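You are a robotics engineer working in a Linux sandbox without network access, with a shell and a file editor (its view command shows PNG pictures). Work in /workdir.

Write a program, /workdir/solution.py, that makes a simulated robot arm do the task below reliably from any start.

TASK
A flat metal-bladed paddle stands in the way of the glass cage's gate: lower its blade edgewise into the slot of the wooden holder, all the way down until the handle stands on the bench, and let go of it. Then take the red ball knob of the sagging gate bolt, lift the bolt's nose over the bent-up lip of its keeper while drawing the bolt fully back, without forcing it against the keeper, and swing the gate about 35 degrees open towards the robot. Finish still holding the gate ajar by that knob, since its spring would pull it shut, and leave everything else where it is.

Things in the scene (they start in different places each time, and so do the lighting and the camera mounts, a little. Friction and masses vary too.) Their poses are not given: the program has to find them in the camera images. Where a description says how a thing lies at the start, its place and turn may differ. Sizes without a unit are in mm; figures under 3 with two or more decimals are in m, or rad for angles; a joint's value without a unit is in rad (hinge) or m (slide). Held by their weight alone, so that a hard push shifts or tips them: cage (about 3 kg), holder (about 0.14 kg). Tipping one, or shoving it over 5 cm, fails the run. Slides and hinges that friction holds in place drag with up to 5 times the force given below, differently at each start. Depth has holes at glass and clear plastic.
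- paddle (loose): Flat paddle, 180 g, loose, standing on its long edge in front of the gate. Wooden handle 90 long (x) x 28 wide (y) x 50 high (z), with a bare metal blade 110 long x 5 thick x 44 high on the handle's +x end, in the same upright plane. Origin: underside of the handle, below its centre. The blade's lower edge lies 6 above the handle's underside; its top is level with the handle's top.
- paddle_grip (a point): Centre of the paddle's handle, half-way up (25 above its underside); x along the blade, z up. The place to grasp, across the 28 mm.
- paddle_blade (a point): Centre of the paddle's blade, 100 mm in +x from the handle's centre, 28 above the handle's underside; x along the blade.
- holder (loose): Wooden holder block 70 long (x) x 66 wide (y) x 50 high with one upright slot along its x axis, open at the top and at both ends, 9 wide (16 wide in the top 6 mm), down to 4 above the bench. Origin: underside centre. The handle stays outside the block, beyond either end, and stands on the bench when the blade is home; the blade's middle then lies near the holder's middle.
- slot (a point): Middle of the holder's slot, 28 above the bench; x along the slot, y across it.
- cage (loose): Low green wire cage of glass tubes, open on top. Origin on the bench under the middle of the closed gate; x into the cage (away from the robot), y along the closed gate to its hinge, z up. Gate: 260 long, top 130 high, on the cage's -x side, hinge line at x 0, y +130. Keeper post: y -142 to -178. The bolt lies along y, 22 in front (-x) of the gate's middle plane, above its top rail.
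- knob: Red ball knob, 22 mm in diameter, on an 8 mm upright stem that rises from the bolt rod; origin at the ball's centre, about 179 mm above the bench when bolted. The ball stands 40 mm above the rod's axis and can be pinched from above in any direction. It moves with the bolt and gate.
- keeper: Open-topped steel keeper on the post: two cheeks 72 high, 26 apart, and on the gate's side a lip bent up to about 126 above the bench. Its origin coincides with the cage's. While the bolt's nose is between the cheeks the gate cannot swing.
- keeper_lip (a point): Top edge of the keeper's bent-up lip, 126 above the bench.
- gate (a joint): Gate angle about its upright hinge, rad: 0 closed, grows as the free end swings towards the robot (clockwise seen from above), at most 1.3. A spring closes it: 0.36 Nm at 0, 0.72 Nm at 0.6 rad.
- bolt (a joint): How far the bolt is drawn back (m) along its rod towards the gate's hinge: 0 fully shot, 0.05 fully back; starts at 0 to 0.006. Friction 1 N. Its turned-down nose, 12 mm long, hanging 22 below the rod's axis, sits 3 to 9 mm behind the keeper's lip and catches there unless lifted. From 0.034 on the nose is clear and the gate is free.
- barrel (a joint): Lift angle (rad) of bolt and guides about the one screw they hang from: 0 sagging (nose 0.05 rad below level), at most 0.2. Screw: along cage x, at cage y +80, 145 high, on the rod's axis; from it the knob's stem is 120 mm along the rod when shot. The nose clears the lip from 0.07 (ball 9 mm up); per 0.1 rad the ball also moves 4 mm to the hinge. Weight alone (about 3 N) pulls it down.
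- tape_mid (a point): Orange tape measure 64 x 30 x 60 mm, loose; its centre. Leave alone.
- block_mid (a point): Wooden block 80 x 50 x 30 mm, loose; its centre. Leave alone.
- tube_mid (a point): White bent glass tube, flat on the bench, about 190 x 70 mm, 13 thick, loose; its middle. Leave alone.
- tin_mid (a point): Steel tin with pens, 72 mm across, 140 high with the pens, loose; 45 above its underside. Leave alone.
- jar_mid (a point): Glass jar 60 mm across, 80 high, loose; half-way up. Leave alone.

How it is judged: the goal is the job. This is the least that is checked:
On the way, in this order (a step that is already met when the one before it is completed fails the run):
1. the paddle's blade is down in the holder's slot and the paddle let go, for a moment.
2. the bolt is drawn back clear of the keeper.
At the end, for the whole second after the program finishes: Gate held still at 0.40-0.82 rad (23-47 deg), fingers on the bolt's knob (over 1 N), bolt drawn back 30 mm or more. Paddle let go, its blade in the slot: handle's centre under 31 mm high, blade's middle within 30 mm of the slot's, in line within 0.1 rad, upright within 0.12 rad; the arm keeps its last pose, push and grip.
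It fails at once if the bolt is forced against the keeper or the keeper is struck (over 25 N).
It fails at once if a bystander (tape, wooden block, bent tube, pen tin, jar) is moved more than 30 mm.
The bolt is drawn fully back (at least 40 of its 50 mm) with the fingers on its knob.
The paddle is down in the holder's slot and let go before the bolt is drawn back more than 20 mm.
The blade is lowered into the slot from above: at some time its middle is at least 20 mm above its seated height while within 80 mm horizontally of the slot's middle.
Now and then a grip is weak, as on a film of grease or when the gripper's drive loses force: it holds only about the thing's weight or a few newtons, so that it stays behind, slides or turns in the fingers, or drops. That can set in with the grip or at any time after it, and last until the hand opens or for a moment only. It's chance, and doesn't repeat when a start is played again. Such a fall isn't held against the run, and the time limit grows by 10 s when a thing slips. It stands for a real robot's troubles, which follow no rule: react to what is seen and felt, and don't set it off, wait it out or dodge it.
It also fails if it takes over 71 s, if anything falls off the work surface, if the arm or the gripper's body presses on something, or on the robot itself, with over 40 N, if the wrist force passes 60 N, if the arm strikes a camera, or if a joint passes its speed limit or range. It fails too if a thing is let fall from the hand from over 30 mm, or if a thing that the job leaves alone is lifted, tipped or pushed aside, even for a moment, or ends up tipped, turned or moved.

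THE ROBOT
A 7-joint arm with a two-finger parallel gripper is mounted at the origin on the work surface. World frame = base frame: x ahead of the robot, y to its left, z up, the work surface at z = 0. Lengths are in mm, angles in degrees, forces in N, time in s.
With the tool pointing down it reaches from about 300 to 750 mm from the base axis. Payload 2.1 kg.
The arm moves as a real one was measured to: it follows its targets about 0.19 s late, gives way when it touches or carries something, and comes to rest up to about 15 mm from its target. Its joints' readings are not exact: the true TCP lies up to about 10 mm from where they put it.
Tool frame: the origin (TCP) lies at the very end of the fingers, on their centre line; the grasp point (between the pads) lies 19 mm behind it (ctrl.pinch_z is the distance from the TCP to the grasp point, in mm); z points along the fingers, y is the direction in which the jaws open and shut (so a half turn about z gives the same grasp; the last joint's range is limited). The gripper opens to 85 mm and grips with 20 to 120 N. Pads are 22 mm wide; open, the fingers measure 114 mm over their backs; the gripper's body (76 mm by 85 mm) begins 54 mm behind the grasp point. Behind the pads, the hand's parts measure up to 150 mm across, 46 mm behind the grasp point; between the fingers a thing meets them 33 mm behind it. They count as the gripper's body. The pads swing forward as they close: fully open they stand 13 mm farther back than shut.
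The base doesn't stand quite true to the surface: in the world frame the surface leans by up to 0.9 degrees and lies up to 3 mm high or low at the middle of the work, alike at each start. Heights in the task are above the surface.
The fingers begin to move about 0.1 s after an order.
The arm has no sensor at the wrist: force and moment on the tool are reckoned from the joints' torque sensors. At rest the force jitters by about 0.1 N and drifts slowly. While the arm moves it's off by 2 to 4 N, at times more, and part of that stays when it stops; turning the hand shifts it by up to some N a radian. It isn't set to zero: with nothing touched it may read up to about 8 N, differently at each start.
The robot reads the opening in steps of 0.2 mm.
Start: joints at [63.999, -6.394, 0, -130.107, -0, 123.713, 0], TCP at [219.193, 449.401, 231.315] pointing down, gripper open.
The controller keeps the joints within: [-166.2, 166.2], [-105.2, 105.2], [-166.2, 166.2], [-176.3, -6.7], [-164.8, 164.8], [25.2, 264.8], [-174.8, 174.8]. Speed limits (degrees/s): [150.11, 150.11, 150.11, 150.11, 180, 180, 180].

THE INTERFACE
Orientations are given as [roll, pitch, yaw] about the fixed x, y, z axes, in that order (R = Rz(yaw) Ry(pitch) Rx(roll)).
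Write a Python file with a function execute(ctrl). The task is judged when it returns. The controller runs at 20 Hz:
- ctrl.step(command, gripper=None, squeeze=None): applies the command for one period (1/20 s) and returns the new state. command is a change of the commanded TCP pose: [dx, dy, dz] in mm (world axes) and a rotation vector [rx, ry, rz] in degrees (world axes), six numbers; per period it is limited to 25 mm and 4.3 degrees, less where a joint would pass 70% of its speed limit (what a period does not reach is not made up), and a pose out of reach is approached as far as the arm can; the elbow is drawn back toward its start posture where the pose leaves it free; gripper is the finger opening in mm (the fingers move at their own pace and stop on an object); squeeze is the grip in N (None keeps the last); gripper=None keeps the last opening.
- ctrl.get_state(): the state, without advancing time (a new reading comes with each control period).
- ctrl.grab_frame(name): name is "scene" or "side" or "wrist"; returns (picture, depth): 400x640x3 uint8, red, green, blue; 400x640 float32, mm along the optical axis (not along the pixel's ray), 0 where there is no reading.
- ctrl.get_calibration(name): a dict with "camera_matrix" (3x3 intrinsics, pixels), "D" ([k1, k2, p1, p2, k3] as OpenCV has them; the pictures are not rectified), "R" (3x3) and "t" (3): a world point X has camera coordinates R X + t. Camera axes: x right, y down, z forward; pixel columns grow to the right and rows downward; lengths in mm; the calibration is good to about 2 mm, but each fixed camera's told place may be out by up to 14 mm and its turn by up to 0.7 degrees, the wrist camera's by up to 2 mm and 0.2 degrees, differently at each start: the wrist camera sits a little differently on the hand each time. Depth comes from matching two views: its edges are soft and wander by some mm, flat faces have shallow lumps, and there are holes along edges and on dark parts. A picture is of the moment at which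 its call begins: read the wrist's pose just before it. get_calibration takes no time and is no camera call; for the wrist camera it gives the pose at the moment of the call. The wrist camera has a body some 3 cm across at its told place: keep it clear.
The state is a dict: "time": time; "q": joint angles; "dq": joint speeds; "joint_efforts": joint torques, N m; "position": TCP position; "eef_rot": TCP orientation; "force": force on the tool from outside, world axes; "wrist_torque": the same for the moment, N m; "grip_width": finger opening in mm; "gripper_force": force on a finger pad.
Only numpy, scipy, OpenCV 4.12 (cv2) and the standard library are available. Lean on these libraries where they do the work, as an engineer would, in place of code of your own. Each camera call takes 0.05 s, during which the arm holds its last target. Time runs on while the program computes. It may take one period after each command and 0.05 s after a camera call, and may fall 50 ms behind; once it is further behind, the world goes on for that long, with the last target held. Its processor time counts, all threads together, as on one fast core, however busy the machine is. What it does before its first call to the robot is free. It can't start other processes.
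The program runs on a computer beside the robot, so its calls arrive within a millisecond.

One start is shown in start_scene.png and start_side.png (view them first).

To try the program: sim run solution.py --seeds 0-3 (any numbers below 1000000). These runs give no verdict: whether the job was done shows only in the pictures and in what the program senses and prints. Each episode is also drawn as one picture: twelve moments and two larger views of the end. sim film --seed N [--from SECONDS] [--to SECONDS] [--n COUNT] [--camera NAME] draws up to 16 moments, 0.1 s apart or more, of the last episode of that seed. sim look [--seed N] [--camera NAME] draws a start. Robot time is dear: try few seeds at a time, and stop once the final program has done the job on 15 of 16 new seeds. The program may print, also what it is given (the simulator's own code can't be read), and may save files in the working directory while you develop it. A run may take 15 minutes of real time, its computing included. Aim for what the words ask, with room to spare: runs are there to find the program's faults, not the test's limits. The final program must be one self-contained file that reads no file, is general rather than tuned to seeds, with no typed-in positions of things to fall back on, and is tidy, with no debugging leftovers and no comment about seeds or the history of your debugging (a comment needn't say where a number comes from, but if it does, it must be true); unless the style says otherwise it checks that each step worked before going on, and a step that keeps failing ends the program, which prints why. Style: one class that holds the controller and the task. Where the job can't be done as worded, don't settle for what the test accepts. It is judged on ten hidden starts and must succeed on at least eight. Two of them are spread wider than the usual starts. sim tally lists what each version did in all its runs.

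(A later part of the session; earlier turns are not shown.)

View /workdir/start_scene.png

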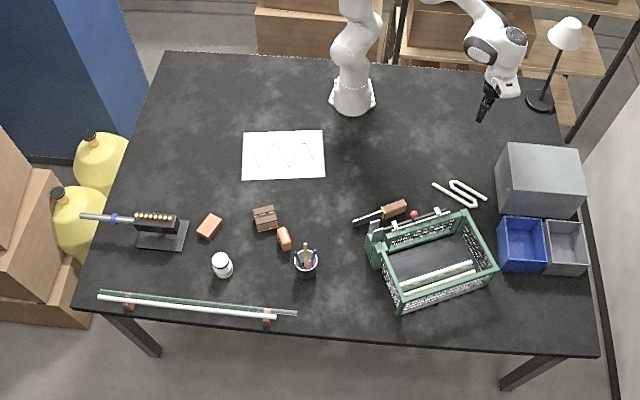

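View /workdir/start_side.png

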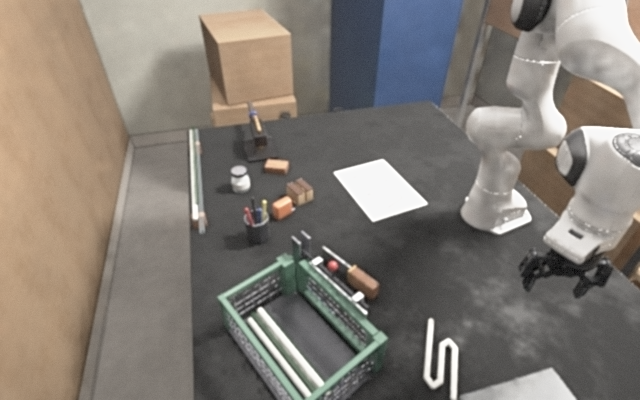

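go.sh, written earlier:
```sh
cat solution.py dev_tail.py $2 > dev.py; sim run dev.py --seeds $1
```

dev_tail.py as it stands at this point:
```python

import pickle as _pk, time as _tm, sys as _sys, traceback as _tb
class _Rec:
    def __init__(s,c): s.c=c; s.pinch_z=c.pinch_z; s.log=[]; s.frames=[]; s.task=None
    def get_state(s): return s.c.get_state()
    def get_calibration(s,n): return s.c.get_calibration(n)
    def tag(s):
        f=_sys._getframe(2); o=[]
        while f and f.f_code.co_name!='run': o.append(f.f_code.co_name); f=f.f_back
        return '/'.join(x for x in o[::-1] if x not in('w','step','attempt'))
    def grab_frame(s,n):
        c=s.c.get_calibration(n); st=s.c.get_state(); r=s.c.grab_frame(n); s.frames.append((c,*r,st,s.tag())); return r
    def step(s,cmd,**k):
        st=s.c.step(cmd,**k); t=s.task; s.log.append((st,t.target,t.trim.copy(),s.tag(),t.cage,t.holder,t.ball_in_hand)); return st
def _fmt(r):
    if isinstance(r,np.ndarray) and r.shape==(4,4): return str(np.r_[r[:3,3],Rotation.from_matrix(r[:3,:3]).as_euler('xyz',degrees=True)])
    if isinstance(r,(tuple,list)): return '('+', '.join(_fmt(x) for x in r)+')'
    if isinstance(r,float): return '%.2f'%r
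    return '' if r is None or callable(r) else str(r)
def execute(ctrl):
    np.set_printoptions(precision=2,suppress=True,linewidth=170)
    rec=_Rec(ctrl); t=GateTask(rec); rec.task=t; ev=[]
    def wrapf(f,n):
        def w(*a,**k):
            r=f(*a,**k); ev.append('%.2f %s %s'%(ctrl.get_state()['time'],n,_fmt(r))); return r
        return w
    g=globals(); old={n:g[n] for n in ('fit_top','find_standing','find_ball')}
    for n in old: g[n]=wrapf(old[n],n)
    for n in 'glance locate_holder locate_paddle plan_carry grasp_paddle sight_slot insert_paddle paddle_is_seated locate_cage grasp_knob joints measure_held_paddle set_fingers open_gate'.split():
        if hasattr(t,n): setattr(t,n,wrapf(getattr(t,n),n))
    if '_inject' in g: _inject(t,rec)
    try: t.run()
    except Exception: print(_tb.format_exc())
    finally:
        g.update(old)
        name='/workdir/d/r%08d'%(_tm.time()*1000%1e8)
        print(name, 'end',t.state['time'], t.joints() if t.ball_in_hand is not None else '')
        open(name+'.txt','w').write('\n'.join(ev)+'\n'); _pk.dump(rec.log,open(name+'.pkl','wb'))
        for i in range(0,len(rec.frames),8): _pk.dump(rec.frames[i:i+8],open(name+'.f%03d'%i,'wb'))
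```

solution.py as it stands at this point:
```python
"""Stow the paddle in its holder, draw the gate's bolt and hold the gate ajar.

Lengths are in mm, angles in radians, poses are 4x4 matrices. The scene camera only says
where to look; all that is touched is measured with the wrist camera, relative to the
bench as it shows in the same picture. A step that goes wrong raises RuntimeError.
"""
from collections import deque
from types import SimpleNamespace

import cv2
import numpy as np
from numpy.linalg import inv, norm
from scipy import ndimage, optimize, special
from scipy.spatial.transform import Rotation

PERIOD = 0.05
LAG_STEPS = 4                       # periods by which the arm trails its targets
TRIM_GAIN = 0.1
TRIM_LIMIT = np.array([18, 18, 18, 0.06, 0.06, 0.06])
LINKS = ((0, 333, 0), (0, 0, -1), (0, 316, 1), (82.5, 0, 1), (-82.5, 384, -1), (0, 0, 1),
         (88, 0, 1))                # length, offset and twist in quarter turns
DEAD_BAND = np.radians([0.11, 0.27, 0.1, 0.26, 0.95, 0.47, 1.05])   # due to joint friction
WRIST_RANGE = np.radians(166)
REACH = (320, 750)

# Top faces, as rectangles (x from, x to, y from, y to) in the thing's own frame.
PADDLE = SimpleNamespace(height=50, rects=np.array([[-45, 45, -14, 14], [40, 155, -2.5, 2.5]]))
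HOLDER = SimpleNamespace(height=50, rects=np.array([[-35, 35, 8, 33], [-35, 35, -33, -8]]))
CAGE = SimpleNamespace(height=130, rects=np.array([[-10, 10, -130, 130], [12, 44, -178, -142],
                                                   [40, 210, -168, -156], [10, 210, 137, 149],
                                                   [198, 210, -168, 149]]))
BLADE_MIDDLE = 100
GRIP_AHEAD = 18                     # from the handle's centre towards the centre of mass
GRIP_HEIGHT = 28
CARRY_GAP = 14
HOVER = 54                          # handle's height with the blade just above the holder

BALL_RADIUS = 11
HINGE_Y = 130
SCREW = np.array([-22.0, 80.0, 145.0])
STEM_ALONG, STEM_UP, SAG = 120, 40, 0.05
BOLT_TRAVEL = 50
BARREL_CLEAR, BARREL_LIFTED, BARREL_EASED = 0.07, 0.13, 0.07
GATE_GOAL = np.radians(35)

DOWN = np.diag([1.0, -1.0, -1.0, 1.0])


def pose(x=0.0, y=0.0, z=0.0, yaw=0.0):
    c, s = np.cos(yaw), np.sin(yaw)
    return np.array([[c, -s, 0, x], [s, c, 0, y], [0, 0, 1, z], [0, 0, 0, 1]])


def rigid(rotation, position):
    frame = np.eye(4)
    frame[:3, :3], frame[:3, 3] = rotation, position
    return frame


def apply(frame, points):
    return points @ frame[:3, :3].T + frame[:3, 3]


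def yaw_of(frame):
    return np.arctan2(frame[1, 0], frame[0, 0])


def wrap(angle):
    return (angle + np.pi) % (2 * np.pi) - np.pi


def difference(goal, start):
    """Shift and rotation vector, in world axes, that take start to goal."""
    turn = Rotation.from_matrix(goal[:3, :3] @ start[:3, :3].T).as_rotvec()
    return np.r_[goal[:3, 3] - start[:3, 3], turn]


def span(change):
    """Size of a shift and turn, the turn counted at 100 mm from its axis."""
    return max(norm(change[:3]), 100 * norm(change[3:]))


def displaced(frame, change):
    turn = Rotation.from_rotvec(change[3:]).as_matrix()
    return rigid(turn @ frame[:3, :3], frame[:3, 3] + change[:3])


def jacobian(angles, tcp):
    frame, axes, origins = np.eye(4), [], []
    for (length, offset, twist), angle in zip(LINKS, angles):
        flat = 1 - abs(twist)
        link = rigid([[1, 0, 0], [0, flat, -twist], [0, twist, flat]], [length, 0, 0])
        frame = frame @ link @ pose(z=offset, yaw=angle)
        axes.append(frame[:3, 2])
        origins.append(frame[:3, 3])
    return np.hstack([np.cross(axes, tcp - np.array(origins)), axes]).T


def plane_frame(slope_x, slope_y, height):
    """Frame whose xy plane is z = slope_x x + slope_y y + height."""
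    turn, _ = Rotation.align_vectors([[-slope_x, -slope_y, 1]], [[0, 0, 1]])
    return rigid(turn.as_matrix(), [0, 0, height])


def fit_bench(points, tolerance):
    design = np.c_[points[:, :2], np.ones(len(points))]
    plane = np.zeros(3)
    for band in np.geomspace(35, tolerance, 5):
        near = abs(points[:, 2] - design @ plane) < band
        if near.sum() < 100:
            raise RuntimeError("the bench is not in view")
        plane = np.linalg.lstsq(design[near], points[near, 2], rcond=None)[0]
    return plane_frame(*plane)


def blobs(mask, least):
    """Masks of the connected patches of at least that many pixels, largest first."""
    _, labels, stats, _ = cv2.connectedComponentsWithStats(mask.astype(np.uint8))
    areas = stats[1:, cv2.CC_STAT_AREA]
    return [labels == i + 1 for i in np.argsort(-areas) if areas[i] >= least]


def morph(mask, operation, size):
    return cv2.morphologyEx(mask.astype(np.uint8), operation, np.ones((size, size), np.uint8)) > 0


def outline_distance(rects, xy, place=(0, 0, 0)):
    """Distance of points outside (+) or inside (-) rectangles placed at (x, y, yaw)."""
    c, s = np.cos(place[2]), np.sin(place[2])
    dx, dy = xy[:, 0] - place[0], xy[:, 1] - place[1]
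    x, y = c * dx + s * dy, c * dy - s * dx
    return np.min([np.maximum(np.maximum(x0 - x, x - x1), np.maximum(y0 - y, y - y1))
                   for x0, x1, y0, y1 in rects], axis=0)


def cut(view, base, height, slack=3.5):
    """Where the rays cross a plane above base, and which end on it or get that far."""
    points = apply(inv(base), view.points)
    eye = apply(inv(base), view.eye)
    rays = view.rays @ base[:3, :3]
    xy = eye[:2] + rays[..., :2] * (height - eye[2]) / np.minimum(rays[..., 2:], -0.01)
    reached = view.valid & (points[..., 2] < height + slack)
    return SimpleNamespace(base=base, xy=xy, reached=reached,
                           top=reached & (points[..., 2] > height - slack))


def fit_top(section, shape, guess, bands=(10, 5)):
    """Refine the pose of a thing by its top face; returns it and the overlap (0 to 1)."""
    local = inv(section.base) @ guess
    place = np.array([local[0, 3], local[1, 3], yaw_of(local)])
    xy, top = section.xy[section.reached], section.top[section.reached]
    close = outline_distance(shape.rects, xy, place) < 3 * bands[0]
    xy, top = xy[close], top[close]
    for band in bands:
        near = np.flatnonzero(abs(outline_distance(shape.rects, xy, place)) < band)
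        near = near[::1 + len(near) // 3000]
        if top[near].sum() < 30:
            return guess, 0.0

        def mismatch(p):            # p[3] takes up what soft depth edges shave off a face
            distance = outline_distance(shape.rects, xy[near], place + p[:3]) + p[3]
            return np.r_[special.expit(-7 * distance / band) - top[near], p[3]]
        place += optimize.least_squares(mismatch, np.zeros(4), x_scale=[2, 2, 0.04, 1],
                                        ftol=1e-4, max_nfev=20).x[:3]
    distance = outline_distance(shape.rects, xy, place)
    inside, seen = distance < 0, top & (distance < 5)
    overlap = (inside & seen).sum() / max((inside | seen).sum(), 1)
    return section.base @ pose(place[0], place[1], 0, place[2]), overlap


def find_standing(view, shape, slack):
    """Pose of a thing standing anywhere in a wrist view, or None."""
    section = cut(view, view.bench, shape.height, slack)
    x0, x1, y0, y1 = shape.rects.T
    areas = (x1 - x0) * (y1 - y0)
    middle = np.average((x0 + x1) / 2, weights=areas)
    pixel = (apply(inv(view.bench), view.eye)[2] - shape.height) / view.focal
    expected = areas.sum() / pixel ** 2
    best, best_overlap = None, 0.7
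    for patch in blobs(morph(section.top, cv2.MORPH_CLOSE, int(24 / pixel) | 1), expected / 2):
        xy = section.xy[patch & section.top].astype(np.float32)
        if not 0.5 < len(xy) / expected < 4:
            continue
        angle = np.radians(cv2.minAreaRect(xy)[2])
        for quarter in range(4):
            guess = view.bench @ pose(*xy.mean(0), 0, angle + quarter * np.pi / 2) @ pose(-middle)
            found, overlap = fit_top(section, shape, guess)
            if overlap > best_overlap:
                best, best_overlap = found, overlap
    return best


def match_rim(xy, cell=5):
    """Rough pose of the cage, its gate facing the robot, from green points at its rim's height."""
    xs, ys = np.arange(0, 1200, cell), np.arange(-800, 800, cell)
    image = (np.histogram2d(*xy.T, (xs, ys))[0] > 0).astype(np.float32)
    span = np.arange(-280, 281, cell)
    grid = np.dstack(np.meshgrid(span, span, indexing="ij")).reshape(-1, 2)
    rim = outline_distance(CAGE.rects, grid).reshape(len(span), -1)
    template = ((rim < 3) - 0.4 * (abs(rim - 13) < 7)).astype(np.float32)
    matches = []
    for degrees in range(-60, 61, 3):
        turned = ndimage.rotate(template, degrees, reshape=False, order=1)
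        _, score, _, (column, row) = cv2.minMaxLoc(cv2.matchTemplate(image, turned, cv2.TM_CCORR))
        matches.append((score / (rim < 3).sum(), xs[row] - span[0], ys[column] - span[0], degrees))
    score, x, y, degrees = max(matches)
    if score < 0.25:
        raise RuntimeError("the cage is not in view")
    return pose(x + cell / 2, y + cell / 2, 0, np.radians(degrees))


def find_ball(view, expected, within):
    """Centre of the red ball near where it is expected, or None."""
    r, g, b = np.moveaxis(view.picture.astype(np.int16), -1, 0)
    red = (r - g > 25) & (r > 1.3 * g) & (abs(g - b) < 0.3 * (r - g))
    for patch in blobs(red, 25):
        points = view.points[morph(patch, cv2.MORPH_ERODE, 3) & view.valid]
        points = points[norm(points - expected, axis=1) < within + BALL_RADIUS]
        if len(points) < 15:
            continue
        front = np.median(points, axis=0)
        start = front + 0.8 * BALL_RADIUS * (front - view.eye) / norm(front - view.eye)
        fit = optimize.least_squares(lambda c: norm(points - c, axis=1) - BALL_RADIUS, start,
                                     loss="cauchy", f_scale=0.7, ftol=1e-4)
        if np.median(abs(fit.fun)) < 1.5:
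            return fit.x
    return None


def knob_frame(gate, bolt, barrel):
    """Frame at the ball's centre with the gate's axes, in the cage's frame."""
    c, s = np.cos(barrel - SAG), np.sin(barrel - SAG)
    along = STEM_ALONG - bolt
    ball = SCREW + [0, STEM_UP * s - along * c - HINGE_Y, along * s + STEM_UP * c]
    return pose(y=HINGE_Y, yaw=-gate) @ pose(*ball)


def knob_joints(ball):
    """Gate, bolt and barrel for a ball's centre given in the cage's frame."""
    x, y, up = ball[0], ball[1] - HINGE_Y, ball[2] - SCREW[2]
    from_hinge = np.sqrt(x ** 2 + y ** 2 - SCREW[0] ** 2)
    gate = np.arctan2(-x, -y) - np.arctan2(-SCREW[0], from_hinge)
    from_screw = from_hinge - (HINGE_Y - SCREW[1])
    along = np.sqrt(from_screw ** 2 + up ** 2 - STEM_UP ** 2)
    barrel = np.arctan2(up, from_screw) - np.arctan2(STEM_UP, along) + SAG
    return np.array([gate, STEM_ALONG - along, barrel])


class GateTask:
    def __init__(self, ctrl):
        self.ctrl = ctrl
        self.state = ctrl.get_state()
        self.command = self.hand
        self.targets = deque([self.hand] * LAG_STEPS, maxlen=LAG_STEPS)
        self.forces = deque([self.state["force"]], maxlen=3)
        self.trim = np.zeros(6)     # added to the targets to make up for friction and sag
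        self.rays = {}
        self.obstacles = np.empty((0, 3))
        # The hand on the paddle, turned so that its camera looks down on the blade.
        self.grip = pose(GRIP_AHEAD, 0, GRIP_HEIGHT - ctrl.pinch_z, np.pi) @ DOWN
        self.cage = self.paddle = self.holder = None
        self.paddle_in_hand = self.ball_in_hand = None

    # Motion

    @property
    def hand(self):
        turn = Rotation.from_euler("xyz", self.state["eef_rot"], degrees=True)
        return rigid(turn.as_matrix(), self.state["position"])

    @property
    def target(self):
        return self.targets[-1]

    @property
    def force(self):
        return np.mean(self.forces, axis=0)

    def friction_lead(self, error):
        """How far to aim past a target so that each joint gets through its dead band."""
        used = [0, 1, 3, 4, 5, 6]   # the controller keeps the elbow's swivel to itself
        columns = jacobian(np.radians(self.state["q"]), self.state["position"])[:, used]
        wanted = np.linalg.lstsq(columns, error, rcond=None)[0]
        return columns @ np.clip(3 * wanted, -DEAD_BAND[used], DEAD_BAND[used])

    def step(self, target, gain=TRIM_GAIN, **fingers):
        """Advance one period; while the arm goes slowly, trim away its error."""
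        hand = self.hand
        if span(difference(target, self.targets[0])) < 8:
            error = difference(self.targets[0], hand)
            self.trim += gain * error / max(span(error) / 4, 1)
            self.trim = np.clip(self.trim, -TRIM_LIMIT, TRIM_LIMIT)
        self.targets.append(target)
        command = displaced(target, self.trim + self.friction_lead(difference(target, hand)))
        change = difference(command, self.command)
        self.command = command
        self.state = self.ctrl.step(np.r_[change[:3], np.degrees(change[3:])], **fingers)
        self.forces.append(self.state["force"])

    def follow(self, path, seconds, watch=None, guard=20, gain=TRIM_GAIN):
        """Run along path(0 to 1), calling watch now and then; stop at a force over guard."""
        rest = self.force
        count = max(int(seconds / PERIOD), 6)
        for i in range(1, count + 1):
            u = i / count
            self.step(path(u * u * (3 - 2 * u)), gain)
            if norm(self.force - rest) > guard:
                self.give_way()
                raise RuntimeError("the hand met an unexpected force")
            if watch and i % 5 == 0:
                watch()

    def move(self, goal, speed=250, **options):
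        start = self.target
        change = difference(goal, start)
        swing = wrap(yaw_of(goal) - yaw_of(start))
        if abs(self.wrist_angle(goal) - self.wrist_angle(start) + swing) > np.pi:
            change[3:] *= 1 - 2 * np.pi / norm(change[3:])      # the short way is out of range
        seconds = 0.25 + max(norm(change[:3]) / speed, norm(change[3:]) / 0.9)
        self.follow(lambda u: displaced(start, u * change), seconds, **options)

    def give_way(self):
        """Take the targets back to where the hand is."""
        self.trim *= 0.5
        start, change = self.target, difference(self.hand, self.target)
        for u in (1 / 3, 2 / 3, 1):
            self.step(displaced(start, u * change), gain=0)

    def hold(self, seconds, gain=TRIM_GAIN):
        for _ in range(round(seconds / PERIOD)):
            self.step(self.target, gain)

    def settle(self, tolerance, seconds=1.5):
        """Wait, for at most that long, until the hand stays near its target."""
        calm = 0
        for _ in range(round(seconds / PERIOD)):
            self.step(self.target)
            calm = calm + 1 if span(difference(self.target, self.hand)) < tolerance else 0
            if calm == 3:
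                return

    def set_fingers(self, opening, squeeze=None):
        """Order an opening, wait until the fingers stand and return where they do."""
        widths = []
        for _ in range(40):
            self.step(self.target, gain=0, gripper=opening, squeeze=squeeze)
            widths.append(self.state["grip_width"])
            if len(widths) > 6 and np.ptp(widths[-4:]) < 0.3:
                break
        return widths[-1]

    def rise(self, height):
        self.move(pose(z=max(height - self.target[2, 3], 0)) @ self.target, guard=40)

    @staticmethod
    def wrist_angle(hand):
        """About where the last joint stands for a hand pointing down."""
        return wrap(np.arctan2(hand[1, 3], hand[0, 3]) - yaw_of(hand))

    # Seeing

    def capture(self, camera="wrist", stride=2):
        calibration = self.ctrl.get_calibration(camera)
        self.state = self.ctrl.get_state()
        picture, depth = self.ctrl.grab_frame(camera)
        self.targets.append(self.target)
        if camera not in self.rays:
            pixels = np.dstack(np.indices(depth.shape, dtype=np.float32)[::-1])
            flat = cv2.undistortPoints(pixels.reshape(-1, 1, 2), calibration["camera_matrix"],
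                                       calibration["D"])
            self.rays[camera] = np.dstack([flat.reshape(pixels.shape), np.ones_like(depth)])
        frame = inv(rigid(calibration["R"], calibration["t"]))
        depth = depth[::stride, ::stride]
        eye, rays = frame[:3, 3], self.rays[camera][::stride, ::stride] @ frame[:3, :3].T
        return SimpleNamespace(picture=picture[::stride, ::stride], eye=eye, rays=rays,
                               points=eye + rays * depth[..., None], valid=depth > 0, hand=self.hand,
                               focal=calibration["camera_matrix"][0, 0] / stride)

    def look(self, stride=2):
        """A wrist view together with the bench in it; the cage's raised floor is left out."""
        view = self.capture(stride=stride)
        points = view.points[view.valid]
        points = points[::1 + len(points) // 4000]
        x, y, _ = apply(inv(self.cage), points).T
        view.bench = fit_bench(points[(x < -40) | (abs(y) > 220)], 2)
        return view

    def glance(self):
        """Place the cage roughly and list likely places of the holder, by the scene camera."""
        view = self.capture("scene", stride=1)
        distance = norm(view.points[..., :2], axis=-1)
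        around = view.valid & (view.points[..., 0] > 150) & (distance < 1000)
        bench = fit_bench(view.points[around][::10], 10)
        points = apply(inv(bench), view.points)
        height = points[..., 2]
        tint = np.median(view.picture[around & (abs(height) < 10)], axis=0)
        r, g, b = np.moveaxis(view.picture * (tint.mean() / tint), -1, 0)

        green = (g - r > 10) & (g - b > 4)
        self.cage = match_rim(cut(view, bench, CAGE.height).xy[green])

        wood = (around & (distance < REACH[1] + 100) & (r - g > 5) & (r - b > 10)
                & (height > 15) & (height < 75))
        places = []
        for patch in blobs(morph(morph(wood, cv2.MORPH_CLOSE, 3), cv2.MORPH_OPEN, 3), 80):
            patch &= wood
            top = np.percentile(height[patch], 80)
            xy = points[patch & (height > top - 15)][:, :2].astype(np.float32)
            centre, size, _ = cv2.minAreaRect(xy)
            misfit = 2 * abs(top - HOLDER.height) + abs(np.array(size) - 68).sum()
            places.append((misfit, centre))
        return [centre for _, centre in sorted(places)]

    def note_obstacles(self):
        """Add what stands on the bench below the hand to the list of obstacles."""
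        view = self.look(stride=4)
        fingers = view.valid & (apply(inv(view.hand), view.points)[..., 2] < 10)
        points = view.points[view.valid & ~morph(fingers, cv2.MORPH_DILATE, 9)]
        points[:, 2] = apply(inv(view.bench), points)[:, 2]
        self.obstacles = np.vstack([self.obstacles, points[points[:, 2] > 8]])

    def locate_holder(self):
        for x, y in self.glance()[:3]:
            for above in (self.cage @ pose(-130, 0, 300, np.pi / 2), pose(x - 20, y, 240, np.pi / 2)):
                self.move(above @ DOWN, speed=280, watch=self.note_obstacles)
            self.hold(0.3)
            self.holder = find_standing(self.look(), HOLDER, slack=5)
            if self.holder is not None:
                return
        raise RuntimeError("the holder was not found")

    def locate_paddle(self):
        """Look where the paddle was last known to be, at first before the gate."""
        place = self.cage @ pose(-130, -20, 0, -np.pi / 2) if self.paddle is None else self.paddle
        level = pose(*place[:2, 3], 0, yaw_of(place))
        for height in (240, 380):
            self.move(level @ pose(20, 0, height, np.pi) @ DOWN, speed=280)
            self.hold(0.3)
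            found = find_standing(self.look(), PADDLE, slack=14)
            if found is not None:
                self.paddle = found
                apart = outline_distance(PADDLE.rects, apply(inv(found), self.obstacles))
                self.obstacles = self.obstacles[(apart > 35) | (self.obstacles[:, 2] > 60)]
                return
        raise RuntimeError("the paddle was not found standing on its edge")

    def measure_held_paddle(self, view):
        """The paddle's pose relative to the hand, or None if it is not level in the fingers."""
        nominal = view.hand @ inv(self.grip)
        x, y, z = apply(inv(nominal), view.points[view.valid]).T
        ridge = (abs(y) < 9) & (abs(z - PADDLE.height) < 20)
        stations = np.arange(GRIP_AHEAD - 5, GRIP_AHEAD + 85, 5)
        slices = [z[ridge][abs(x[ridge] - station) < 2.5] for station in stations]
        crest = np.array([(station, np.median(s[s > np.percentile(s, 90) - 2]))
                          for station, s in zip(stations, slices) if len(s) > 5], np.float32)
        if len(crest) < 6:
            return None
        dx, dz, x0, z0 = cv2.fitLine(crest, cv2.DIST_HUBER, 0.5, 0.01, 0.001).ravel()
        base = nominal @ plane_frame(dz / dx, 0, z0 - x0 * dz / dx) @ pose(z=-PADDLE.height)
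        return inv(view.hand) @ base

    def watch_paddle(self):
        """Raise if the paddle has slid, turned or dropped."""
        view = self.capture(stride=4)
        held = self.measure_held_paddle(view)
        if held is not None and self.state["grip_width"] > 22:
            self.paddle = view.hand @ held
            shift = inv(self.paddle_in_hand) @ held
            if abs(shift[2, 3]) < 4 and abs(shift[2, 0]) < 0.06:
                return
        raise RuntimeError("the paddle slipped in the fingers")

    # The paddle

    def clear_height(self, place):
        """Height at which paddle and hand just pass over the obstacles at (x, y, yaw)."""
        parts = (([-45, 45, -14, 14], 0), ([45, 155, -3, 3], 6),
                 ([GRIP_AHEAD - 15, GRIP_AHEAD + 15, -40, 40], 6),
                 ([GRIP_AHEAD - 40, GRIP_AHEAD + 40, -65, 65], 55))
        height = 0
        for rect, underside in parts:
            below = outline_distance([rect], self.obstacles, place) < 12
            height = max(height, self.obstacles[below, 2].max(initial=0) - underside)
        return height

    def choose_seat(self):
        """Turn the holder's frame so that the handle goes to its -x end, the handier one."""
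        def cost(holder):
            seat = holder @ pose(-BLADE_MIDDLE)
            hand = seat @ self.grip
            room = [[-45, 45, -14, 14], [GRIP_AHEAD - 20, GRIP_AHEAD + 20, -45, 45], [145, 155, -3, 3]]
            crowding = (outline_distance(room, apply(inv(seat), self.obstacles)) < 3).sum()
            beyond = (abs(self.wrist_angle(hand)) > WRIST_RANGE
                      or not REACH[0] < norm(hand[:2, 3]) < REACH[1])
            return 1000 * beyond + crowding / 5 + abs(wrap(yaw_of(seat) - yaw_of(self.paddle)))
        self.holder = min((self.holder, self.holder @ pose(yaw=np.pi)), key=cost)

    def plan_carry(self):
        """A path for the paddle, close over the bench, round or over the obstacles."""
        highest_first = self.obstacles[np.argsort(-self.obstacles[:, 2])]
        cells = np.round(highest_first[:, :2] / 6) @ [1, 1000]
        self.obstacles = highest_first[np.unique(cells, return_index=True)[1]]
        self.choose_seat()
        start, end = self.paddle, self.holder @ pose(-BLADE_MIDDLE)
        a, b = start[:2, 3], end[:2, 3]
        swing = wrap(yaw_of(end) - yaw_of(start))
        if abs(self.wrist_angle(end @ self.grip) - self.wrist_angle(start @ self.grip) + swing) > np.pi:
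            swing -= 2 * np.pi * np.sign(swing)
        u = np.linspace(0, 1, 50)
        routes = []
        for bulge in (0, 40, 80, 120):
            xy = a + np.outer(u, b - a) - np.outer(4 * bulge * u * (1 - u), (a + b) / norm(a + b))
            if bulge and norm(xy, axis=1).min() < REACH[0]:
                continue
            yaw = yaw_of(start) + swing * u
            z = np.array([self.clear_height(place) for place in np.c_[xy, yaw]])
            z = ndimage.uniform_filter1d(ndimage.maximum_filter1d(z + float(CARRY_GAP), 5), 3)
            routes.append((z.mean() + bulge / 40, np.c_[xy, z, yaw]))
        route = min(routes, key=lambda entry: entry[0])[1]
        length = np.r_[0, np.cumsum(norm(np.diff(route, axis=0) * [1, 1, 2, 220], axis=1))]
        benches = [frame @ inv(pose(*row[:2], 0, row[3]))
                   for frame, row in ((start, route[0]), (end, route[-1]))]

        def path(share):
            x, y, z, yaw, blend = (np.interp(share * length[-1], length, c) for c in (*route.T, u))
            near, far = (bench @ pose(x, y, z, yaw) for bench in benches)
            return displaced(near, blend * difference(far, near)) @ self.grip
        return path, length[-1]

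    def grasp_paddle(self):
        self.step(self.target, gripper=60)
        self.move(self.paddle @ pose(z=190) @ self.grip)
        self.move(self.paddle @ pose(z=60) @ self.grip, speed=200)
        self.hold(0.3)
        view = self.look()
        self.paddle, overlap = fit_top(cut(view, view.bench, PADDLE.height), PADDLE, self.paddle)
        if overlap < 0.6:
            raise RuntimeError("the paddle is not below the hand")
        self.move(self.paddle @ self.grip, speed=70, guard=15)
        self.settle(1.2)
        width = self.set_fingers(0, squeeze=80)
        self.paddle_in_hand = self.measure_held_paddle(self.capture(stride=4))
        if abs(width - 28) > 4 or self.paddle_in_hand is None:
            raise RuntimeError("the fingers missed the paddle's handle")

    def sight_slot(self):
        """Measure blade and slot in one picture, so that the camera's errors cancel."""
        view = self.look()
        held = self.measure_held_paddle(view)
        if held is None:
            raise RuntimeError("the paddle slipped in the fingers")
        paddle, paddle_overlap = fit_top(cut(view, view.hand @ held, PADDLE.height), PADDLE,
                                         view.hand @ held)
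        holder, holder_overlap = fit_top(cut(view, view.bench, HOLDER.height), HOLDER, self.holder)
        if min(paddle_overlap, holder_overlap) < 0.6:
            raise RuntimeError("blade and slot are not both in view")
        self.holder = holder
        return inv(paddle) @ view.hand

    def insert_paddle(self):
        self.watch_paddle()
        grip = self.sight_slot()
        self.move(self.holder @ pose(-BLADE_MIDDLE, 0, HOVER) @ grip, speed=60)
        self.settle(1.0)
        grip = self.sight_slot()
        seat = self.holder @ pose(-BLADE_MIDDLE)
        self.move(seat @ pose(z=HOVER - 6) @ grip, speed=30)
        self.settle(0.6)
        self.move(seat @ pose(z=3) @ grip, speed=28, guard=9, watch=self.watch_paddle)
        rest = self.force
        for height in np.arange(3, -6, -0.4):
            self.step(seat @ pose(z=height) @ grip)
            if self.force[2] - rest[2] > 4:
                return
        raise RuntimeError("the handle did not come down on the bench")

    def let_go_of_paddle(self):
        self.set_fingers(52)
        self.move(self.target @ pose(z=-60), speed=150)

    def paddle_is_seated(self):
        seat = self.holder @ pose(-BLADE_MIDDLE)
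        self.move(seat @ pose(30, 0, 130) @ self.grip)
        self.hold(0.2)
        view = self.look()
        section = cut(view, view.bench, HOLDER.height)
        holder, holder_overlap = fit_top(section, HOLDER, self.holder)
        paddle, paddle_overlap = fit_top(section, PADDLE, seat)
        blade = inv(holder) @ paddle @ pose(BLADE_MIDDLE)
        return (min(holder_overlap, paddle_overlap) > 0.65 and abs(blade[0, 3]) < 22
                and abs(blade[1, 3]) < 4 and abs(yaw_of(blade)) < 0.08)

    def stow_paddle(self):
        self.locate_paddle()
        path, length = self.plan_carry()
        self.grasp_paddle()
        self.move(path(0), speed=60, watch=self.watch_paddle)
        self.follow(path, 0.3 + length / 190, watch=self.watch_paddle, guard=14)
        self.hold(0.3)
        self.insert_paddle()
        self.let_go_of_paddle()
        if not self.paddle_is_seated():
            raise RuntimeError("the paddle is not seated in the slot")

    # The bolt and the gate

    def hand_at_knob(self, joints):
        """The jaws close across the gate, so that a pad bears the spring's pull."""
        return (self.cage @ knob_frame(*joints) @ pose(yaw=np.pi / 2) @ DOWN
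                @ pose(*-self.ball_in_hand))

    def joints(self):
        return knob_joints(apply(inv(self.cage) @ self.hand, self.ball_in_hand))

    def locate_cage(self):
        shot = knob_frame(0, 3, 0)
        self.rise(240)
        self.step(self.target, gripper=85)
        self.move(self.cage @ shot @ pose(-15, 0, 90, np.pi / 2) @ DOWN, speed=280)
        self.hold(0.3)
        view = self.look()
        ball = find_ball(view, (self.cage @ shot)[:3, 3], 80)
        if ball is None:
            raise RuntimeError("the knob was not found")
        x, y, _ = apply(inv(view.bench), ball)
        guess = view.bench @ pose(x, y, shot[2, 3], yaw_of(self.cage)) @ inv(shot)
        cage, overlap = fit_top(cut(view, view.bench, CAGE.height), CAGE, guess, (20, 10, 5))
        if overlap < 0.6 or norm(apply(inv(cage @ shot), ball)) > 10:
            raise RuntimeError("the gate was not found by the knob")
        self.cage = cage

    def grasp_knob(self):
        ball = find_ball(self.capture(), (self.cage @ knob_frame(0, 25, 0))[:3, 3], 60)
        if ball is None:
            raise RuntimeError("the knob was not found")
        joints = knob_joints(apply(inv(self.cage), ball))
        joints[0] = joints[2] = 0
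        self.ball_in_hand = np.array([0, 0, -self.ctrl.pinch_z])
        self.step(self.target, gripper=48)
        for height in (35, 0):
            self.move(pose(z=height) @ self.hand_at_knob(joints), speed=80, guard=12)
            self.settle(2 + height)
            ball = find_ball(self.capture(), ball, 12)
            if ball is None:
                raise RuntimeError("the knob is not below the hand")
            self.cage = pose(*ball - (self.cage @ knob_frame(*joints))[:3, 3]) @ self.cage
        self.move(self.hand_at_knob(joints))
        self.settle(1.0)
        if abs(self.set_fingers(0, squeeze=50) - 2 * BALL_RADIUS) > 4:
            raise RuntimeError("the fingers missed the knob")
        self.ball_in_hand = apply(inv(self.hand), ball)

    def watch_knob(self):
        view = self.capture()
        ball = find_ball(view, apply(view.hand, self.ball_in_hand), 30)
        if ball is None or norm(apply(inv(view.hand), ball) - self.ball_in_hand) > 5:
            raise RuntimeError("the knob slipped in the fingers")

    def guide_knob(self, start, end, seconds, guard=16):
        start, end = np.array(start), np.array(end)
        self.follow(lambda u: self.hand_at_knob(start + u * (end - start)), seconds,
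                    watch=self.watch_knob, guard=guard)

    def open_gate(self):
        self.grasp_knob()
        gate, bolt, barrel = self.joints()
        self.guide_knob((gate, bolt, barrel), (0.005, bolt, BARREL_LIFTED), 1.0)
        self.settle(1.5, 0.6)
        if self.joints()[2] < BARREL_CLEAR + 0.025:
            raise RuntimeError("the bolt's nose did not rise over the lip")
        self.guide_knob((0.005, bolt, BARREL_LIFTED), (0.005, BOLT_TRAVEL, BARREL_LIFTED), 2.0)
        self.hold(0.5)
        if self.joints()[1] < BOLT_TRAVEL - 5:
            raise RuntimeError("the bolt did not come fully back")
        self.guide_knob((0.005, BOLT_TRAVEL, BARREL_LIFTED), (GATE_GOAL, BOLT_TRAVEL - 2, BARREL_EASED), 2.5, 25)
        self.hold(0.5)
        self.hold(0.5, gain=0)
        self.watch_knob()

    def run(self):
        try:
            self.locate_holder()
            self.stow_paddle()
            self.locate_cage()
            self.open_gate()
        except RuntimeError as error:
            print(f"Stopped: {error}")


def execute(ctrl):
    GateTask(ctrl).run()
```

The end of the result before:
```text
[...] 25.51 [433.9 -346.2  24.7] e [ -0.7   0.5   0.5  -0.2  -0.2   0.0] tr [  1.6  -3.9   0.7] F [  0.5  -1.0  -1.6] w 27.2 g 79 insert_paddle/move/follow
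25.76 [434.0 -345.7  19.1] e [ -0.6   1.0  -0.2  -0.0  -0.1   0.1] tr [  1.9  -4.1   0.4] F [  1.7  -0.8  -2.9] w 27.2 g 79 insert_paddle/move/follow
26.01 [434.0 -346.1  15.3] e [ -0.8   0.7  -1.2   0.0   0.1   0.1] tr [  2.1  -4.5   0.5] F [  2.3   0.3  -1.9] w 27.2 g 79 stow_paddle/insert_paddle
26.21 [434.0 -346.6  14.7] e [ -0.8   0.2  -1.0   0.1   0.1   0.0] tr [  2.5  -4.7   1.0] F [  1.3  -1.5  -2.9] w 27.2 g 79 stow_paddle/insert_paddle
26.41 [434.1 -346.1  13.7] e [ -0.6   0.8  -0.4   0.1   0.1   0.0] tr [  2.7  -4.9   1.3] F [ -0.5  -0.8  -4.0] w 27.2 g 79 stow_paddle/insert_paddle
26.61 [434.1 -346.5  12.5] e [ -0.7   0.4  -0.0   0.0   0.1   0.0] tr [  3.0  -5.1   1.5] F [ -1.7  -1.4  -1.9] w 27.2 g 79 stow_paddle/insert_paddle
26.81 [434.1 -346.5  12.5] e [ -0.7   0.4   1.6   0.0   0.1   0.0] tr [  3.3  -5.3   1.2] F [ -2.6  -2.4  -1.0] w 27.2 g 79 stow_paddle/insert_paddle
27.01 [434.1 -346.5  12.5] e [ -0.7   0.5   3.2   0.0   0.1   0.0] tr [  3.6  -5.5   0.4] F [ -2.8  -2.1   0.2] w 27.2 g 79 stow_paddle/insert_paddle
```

```bash
cd /workdir; python3 - <<'E'
s=open('solution.py').read()
def between(a,b,new):
    global s
    i=s.index(a); j=s.index(b,i) if b else len(s); s=s[:i]+new+s[j:]
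def rep(a,b):
    global s
    assert a in s,a
    s=s.replace(a,b)
rep("from scipy import ndimage, optimize, special\n","from scipy import ndimage, optimize, special, stats\nfrom scipy.spatial import KDTree\n")
between("DEAD_BAND =","WRIST_RANGE =","""# Friction's dead band per joint. Joints 1 and 3 have little, and would hunt if led.
DEAD_BAND = np.radians([0, 0.25, 0, 0.25, 0.95, 0.47, 1.05])
""")
rep("TRIM_LIMIT = np.array([18, 18, 18, 0.06, 0.06, 0.06])\n","TRIM_LIMIT = np.array([20, 20, 20, 0.06, 0.06, 0.06])\nSTEP_SHIFT, STEP_TURN = 24.5, np.radians(4.2)\n")
rep("""        self.command = command
""","""        change /= max(1, norm(change[:3]) / STEP_SHIFT, norm(change[3:]) / STEP_TURN)
        self.command = displaced(self.command, change)
""")
rep("def move(self, goal, speed=250","def move(self, goal, speed=310")
between("    best, best_overlap = None","def match_rim","""    best, best_score = None, 0
    for patch in blobs(morph(section.top, cv2.MORPH_CLOSE, int(24 / pixel) | 1), expected / 2):
        xy = section.xy[patch & section.top].astype(np.float32)
        if not 0.5 < len(xy) / expected < 4:
            continue
        angle = np.radians(cv2.minAreaRect(xy)[2])
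        for quarter in range(4):
            guess = view.bench @ pose(*xy.mean(0), 0, angle + quarter * np.pi / 2) @ pose(-middle)
            found, overlap = fit_top(section, shape, guess, (20, 10, 5))
            # Each part must show: only the thin blade tells the paddle's ends apart.
            local = apply(inv(found) @ view.bench, np.c_[xy, np.zeros(len(xy))])
            shown = [(outline_distance([rect], local) < 0).sum() for rect in shape.rects]
            score = overlap + min(shown / areas) * pixel ** 2
            if overlap > 0.68 and score > best_score:
                best, best_score = found, score
    return best


def fit_paddle(view, guess):
    \"\"\"Pose of the paddle, level or pitched, in about the upright plane of guess, or None.\"\"\"
    x, y, z = apply(inv(guess), view.points[view.valid]).T
    ridge = (abs(y) < 9) & (z > -10) & (z < 125) & (view.points[view.valid][:, 2] > 22)
    x, z = x[ridge], z[ridge]
    crest = []
    for station in range(-30, 140, 5):
        heights = z[abs(x - station) < 2.5]
        if len(heights) > 3:
            crest.append((station, np.median(heights[heights > np.percentile(heights, 90) - 2.5])))
    if len(crest) < 8:
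        return None
    slope, height = stats.siegelslopes(*np.transpose(crest)[::-1])
    base = guess @ plane_frame(slope, 0, height) @ pose(z=-PADDLE.height)
    found, overlap = fit_top(cut(view, base, PADDLE.height), PADDLE, base, (20, 10, 5))
    return found if overlap > 0.62 else None


def leaning_guess(view, known, last):
    \"\"\"Rough level pose for the largest raised thing that is not a known obstacle, or None.\"\"\"
    points = apply(inv(view.bench), view.points)
    fresh = beyond_fingers(view) & (points[..., 2] > 35) & (points[..., 2] < 125)
    fresh[fresh] = KDTree(known[:, :2]).query(view.points[fresh][:, :2])[0] > 12
    for patch in blobs(morph(fresh, cv2.MORPH_OPEN, 5), 200):
        centre, size, angle = cv2.minAreaRect(points[patch][:, :2].astype(np.float32))
        yaw = np.radians(angle) + (np.pi / 2 if size[1] > size[0] else 0)
        return view.bench @ pose(*centre, 0, yaw_of(last) + wrap(2 * (yaw - yaw_of(last))) / 2)
    return None


def beyond_fingers(view):
    fingers = view.valid & (apply(inv(view.hand), view.points)[..., 2] < 10)
    return view.valid & ~morph(fingers, cv2.MORPH_DILATE, int(view.focal / 12) | 1)


""")
rep("""        fingers = view.valid & (apply(inv(view.hand), view.points)[..., 2] < 10)
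        points = view.points[view.valid & ~morph(fingers, cv2.MORPH_DILATE, 9)]
""","""        points = view.points[beyond_fingers(view)]
""")
rep("score < 0.25","score < 0.35")
rep("        view.bench = fit_bench(points[(x < -40) | (abs(y) > 220)], 2)\n","        self.bench = view.bench = fit_bench(points[(x < -40) | (abs(y) > 220)], 2)\n")
rep("""        self.cage = self.paddle = self.holder = None
        self.paddle_in_hand = self.ball_in_hand = None
""","""        self.bench = self.cage = self.paddle = self.holder = None
        self.paddle_in_hand = self.ball_in_hand = None
        self.clear_spot = None      # the last place on the way where the paddle could stand
        self.cage_measured = False
""")
rep("""        places = []
""","""        x, y, _ = np.moveaxis(apply(inv(self.cage), points), -1, 0)
        wood &= (x < -200) | (abs(y) > 150)         # what stands before the gate is the paddle
        places = []
""")
rep("self.move(above @ DOWN, speed=280,","self.move(above @ DOWN,")
between("    def locate_paddle","    # The paddle",'''    def locate_paddle(self):
        """Look where the paddle was last known to be, at first before the gate."""
        if self.paddle is None:
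            last, heights = self.cage @ pose(-130, -20, 0, -np.pi / 2), (240, 340)
        else:
            last, heights = self.paddle, (70, 240, 340)
        for height in heights:
            self.rise(height)
            self.move(self.on_bench(last) @ pose(z=height) @ self.grip)
            self.hold(0.25)
            view = self.look()
            if height < 100:
                found = fit_paddle(view, self.on_bench(last))
            else:
                found = find_standing(view, PADDLE, slack=14)
                if found is None and (guess := leaning_guess(view, self.obstacles, last)) is not None:
                    found = fit_paddle(view, guess)
            if found is not None and (inv(view.bench) @ found)[2, 3] > -8:
                break
        else:
            raise RuntimeError("the paddle was not found standing on its edge")
        if self.paddle is None:
            apart = outline_distance(PADDLE.rects, apply(inv(found), self.obstacles))
            self.obstacles = self.obstacles[(apart > 35) | (self.obstacles[:, 2] > 60)]
        self.paddle = found

    def on_bench(self, frame):
        """The level pose on the bench below a frame."""
        local = inv(self.bench) @ frame
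        return self.bench @ pose(*local[:2, 3], 0, yaw_of(local))

    def held_paddle(self, view):
        """The paddle's pose relative to the hand, or None if it is not in the fingers."""
        if abs(self.state["grip_width"] - HANDLE_WIDTH) > 5:
            return None
        found = fit_paddle(view, view.hand @ inv(self.grip))
        if found is None:
            return None
        self.paddle = found
        return inv(view.hand) @ found

    def watch_paddle(self, view=None):
        """Raise if the paddle has slid, turned or dropped; else return its pose in the hand."""
        held = self.held_paddle(view or self.capture(stride=4))
        if held is None:
            raise RuntimeError("the paddle fell from the fingers")
        shift = inv(self.paddle_in_hand) @ held
        if abs(shift[2, 3]) > 5 or abs((shift @ pose(BLADE_MIDDLE))[2, 3]) > 7:
            raise RuntimeError("the paddle slipped in the fingers")
        if self.clear_height((*self.paddle[:2, 3], yaw_of(self.paddle))) == 0:
            self.clear_spot = self.paddle
        return held

''')
rep("BLADE_MIDDLE = 100\n","HANDLE_WIDTH = 28\nBLADE_MIDDLE = 100\n")
rep("\nBALL_RADIUS =","""# Handle, blade, fingers, knuckles, body and camera: rectangle and underside in the paddle's frame.
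CARRIED = (([-45, 45, -14, 14], 0), ([45, 155, -3, 3], 6),
           ([GRIP_AHEAD - 12, GRIP_AHEAD + 12, -36, 36], 6),
           ([GRIP_AHEAD - 20, GRIP_AHEAD + 20, -68, 68], 55),
           ([GRIP_AHEAD - 42, GRIP_AHEAD + 42, -42, 42], 80),
           ([GRIP_AHEAD + 42, GRIP_AHEAD + 100, -38, 38], 130))

BALL_RADIUS =""")
between("    def clear_height","    def choose_seat",'''    def clear_height(self, place, start=None):
        """Height at which paddle and hand just pass over the obstacles at (x, y, yaw).

        An obstacle that is no nearer than it was at the start is not in the way."""
        height = 0
        for rect, underside in CARRIED:
            distance = outline_distance([rect], self.obstacles, place)
            near = self.obstacles[distance < 14]
            if start is not None:
                near = near[distance[distance < 14] < np.maximum(outline_distance([rect], near, start) - 2, 0)]
            height = max(height, near[:, 2].max(initial=0) - underside)
        return height

''')
rep("        start, end = self.paddle, self.holder @","        start, end = self.on_bench(self.paddle), self.holder @")
rep("""            z = np.array([self.clear_height(place) for place in np.c_[xy, yaw]])
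""","""            places = np.c_[xy, yaw]
            z = np.array([self.clear_height(place, places[0]) for place in places])
""")
between("    def grasp_paddle","def execute",'''    def grasp_paddle(self):
        self.step(self.target, gripper=56)
        above = (inv(self.paddle) @ self.target)[2, 3]
        if above > 150:
            self.move(self.paddle @ pose(z=190) @ self.grip)
        self.move(self.paddle @ pose(z=60) @ self.grip, speed=200)
        self.hold(0.3)
        found = fit_paddle(self.look(), self.on_bench(self.paddle))
        if found is None:
            raise RuntimeError("the paddle is not below the hand")
        self.paddle = found if abs((inv(self.bench) @ found)[2, 0]) > 0.05 else self.on_bench(found)
        self.move(self.paddle @ self.grip, speed=70, guard=15)
        self.settle(1.5, 1.0)
        self.set_fingers(0, squeeze=60)
        self.paddle_in_hand = self.held_paddle(self.capture(stride=4))
        if self.paddle_in_hand is None:
            raise RuntimeError("the fingers missed the paddle's handle")

    def sight_slot(self):
        """Measure blade and slot in one picture, so that the camera's errors cancel.

        Returns the paddle's seated pose and the hand's pose on the paddle."""
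        view = self.look()
        held = self.watch_paddle(view)
        holder, overlap = fit_top(cut(view, view.bench, HOLDER.height), HOLDER, self.holder, (20, 10, 5))
        if overlap < 0.6:
            raise RuntimeError("the slot is not below the blade")
        self.holder = holder
        return holder @ pose(-BLADE_MIDDLE), inv(held)

    def insert_paddle(self):
        seat, grip = self.sight_slot()
        for aside in (0, 1.5, -1.5):
            self.move(seat @ pose(0, aside, HOVER) @ grip, speed=60)
            self.settle(1.0, 1.0)
            seat, grip = self.sight_slot()
            self.move(seat @ pose(0, aside, HOVER - 6) @ grip, speed=40)
            self.settle(0.8, 1.0)
            if self.lower_paddle(seat @ pose(y=aside), grip, speed=30):
                return
        raise RuntimeError("the blade did not go down the slot")

    def lower_paddle(self, place, grip, speed):
        """Press the paddle gently down at a place; False if it is stopped above the bench."""
        try:
            self.move(place @ pose(z=-3) @ grip, speed=speed, guard=8)
        except RuntimeError:
            pass                    # the height reached tells the bench from an obstacle
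        self.hold(0.3)
        return (inv(place) @ self.hand @ inv(grip))[2, 3] < 3

    def let_go_of_paddle(self):
        self.set_fingers(52)
        self.paddle_in_hand = None
        self.move(self.target @ pose(z=-65), speed=150)

    def paddle_is_seated(self):
        seat = self.holder @ pose(-BLADE_MIDDLE)
        self.move(seat @ pose(30, 0, 130) @ self.grip)
        self.hold(0.2)
        view = self.look()
        section = cut(view, view.bench, HOLDER.height)
        holder, holder_overlap = fit_top(section, HOLDER, self.holder, (20, 10, 5))
        paddle, paddle_overlap = fit_top(section, PADDLE, seat)
        if holder_overlap > 0.6:
            self.holder = holder
        blade = inv(holder) @ paddle @ pose(BLADE_MIDDLE)
        return (min(holder_overlap, paddle_overlap) > 0.6 and abs(blade[0, 3]) < 22
                and abs(blade[1, 3]) < 4 and abs(yaw_of(blade)) < 0.08)

    def stow_paddle(self):
        self.locate_paddle()
        if self.clear_spot is None:
            self.clear_spot = self.paddle
        self.grasp_paddle()
        path, length = self.plan_carry()
        self.trim[2] += 3           # the arm sags under the paddle's weight
        self.move(path(0), speed=80, watch=self.watch_paddle)
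        self.hold(0.2)
        self.watch_paddle()
        self.follow(path, 0.3 + length / 200, watch=self.watch_paddle, guard=14)
        self.hold(0.3)
        self.insert_paddle()
        self.let_go_of_paddle()
        if not self.paddle_is_seated():
            raise RuntimeError("the paddle is not seated in the slot")

    def put_paddle_down(self):
        """After a mishap: stand the paddle, if it is still held, on clear bench and open."""
        self.step(self.target, squeeze=120)
        self.hold(0.2)
        held = self.held_paddle(self.look(stride=4))
        if held is not None:
            place = self.on_bench(self.clear_spot)
            back = (place - self.on_bench(self.paddle))[:3, 3]
            if self.clear_height((*self.paddle[:2, 3], yaw_of(self.paddle))) == 0:
                place = self.on_bench(self.paddle)
            elif norm(back) > 10:
                self.move(pose(*back) @ self.target, speed=120)
            self.lower_paddle(place, inv(held), speed=60)
            self.paddle = place
        if self.state["grip_width"] < 45:
            self.let_go_of_paddle()

    # The bolt and the gate

    def hand_at_knob(self, joints):
        """The jaws close across the gate, so that a pad bears the spring's pull."""
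        return (self.cage @ knob_frame(*joints) @ pose(yaw=np.pi / 2) @ DOWN
                @ pose(*-self.ball_in_hand))

    def joints(self):
        """Gate, bolt and barrel, from where the hand holds the ball."""
        return knob_joints(apply(inv(self.cage) @ self.hand, self.ball_in_hand))

    def locate_knob(self):
        """Measure the cage from above its gate and return the ball's centre."""
        shot = knob_frame(0, 3, 0)
        self.rise(240)
        self.step(self.target, gripper=85)
        self.move(self.cage @ shot @ pose(-15, 0, 90, np.pi / 2) @ DOWN)
        self.hold(0.3)
        view = self.look()
        ball = find_ball(view, (self.cage @ shot)[:3, 3], 90)
        if ball is None:
            raise RuntimeError("the knob was not found")
        guess = self.cage
        if not self.cage_measured:
            x, y, _ = apply(inv(view.bench), ball)
            guess = view.bench @ pose(x, y, shot[2, 3], yaw_of(self.cage)) @ inv(shot)
        cage, overlap = fit_top(cut(view, view.bench, CAGE.height), CAGE, guess, (20, 10, 5))
        gate, bolt, _ = knob_joints(apply(inv(cage), ball))
        if overlap < 0.55 or not (-0.04 < gate < 0.2 and -5 < bolt < BOLT_TRAVEL + 5):
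            raise RuntimeError("the gate was not found by the knob")
        self.cage, self.cage_measured = cage, True
        return ball

    def grasp_knob(self):
        ball = self.locate_knob()
        gate, bolt, barrel = knob_joints(apply(inv(self.cage), ball))
        joints = (gate if gate > 0.04 else 0, bolt, barrel if barrel > 0.04 else 0)
        self.ball_in_hand = np.array([0, 0, -self.ctrl.pinch_z])
        self.step(self.target, gripper=48)
        for height, tolerance in ((35, 5), (0, 1.2)):
            self.move(pose(z=height) @ self.hand_at_knob(joints), speed=80, guard=12)
            self.settle(tolerance, 1.0)
            ball = find_ball(self.capture(), ball, 12)
            if ball is None:
                raise RuntimeError("the knob is not below the hand")
            # The arm's own error changes as it moves: keep the cage tied to the ball as seen.
            self.cage = pose(*ball - (self.cage @ knob_frame(*joints))[:3, 3]) @ self.cage
        if not 14 < self.set_fingers(0, squeeze=45) < 26:
            raise RuntimeError("the fingers missed the knob")
        self.watch_knob()

    def watch_knob(self):
        """Keep track of the ball between the pads; raise before it can slide off them."""
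        view = self.capture()
        ball = find_ball(view, apply(view.hand, self.ball_in_hand), 40)
        if ball is None or self.state["grip_width"] < 10:
            raise RuntimeError("the knob slipped out of the fingers")
        self.ball_in_hand = apply(inv(view.hand), ball)
        if abs(self.ball_in_hand[0]) > 7 or abs(self.ball_in_hand[2] + self.ctrl.pinch_z) > 9:
            raise RuntimeError("the knob slipped in the fingers")

    def guide_knob(self, start, end, guard=16, watched=True):
        start, change = np.array(start), np.subtract(end, start)
        seconds = 0.3 + max(abs(change) / [0.3, 30, 0.2])
        self.follow(lambda u: self.hand_at_knob(start + u * change), seconds,
                    watch=self.watch_knob if watched else None, guard=guard)

    def await_knob(self, goal, reached, complaint):
        for _ in range(6):
            self.guide_knob(goal, goal)
            if reached(*self.joints()):
                return
        raise RuntimeError(complaint)

    def open_gate(self):
        self.grasp_knob()
        start = self.joints()
        gate = max(start[0], 0.005)
        lifted, drawn = (gate, start[1], BARREL_LIFTED), (gate, BOLT_TRAVEL + 1, BARREL_LIFTED)
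        self.guide_knob(start, lifted)
        self.await_knob(lifted, lambda _, __, barrel: barrel > BARREL_CLEAR + 0.03,
                        "the bolt's nose did not rise over the lip")
        self.guide_knob(lifted, drawn)
        self.await_knob(drawn, lambda _, bolt, __: bolt > BOLT_TRAVEL - 3.5,
                        "the bolt did not come fully back")
        bolt = self.joints()[1]
        ajar = (GATE_GOAL, bolt - 1, BARREL_EASED)
        self.guide_knob((gate, bolt - 1, BARREL_LIFTED), ajar, guard=20)
        self.await_knob(ajar, lambda angle, *_: abs(angle - GATE_GOAL) < 0.05,
                        "the gate did not swing open")
        self.hold(0.4, gain=0)
        self.watch_knob()
        if abs(self.joints()[0] - GATE_GOAL) > 0.1:
            raise RuntimeError("the gate did not stay open")

    def put_knob_back(self):
        """After a mishap: ease the gate shut, if the knob is still held, and open the hand."""
        if self.ball_in_hand is not None and 10 < self.state["grip_width"] < 40:
            self.step(self.target, squeeze=120)
            gate, bolt, barrel = self.joints()
            if gate > 0.1:
                self.guide_knob((gate, bolt, barrel), (0.02, bolt, barrel), watched=False)
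        self.give_way()
        self.set_fingers(48)
        self.ball_in_hand = None

    # The task

    def attempt(self, action, recover=None, tries=4):
        for left in reversed(range(tries)):
            try:
                return action()
            except RuntimeError as error:
                if not left:
                    raise
                print(f"{self.state['time']:.1f} s: {error}; trying again")
            if recover:
                try:
                    recover()
                except RuntimeError:
                    recover()

    def run(self):
        try:
            self.attempt(self.locate_holder, tries=2)
            self.attempt(self.stow_paddle, self.put_paddle_down)
            self.attempt(self.open_gate, self.put_knob_back)
        except RuntimeError as error:
            print(f"Stopped: {error}")
        else:
            gate, bolt, _ = self.joints()
            print(f"Done: paddle seated, bolt {bolt:.0f} mm back, gate held at {np.degrees(gate):.0f} degrees")


''')
open('solution.py','w').write(s)
s=open('dev_tail.py').read()
s=s.replace("('fit_top','find_standing','find_ball')","('fit_top','find_standing','find_ball','leaning_guess')").replace("measure_held_paddle","held_paddle locate_knob lower_paddle put_paddle_down put_knob_back")
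open('dev_tail.py','w').write(s)
E
sh go.sh 2-5
```

```text
seed 2: ran (36.98 s, 0.28 s of it while the program computed)
  peaks (forces smoothed over 0.04 s; joint_speed as a share of its limit): {'wrist_N': 8.95, 'joint_speed': 0.35}
  printed:
    Done: paddle seated, bolt 47 mm back, gate held at 35 degrees
    /workdir/d/r18646579 end 35.625 [ 0.61 46.79  0.07]
seed 3: ran (39.14 s, 0.29 s of it while the program computed)
  peaks (forces smoothed over 0.04 s; joint_speed as a share of its limit): {'wrist_N': 9.04, 'joint_speed': 0.49}
  printed:
    Done: paddle seated, bolt 45 mm back, gate held at 35 degrees
    /workdir/d/r18636314 end 37.725 [ 0.62 45.06  0.07]
seed 4: ran (37.29 s, 0.29 s of it while the program computed)
  peaks (forces smoothed over 0.04 s; joint_speed as a share of its limit): {'wrist_N': 9.29, 'joint_speed': 0.46}
  printed:
    Done: paddle seated, bolt 50 mm back, gate held at 35 degrees
    /workdir/d/r18635481 end 35.875 [ 0.62 49.71  0.05]
seed 5: ran (36.23 s, 0.38 s of it while the program computed)
  peaks (forces smoothed over 0.04 s; joint_speed as a share of its limit): {'wrist_N': 11.28, 'joint_speed': 0.49}
  printed:
    Done: paddle seated, bolt 49 mm back, gate held at 36 degrees
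    /workdir/d/r18633891 end 34.7333 [ 0.62 49.31  0.06]
seed 2 drawn, picture: /workdir/pics/film_21_2.png
seed 3 drawn, picture: /workdir/pics/film_21_3.png
seed 4 drawn, picture: /workdir/pics/film_21_4.png
seed 5 drawn, picture: /workdir/pics/film_21_5.png
4 run
```

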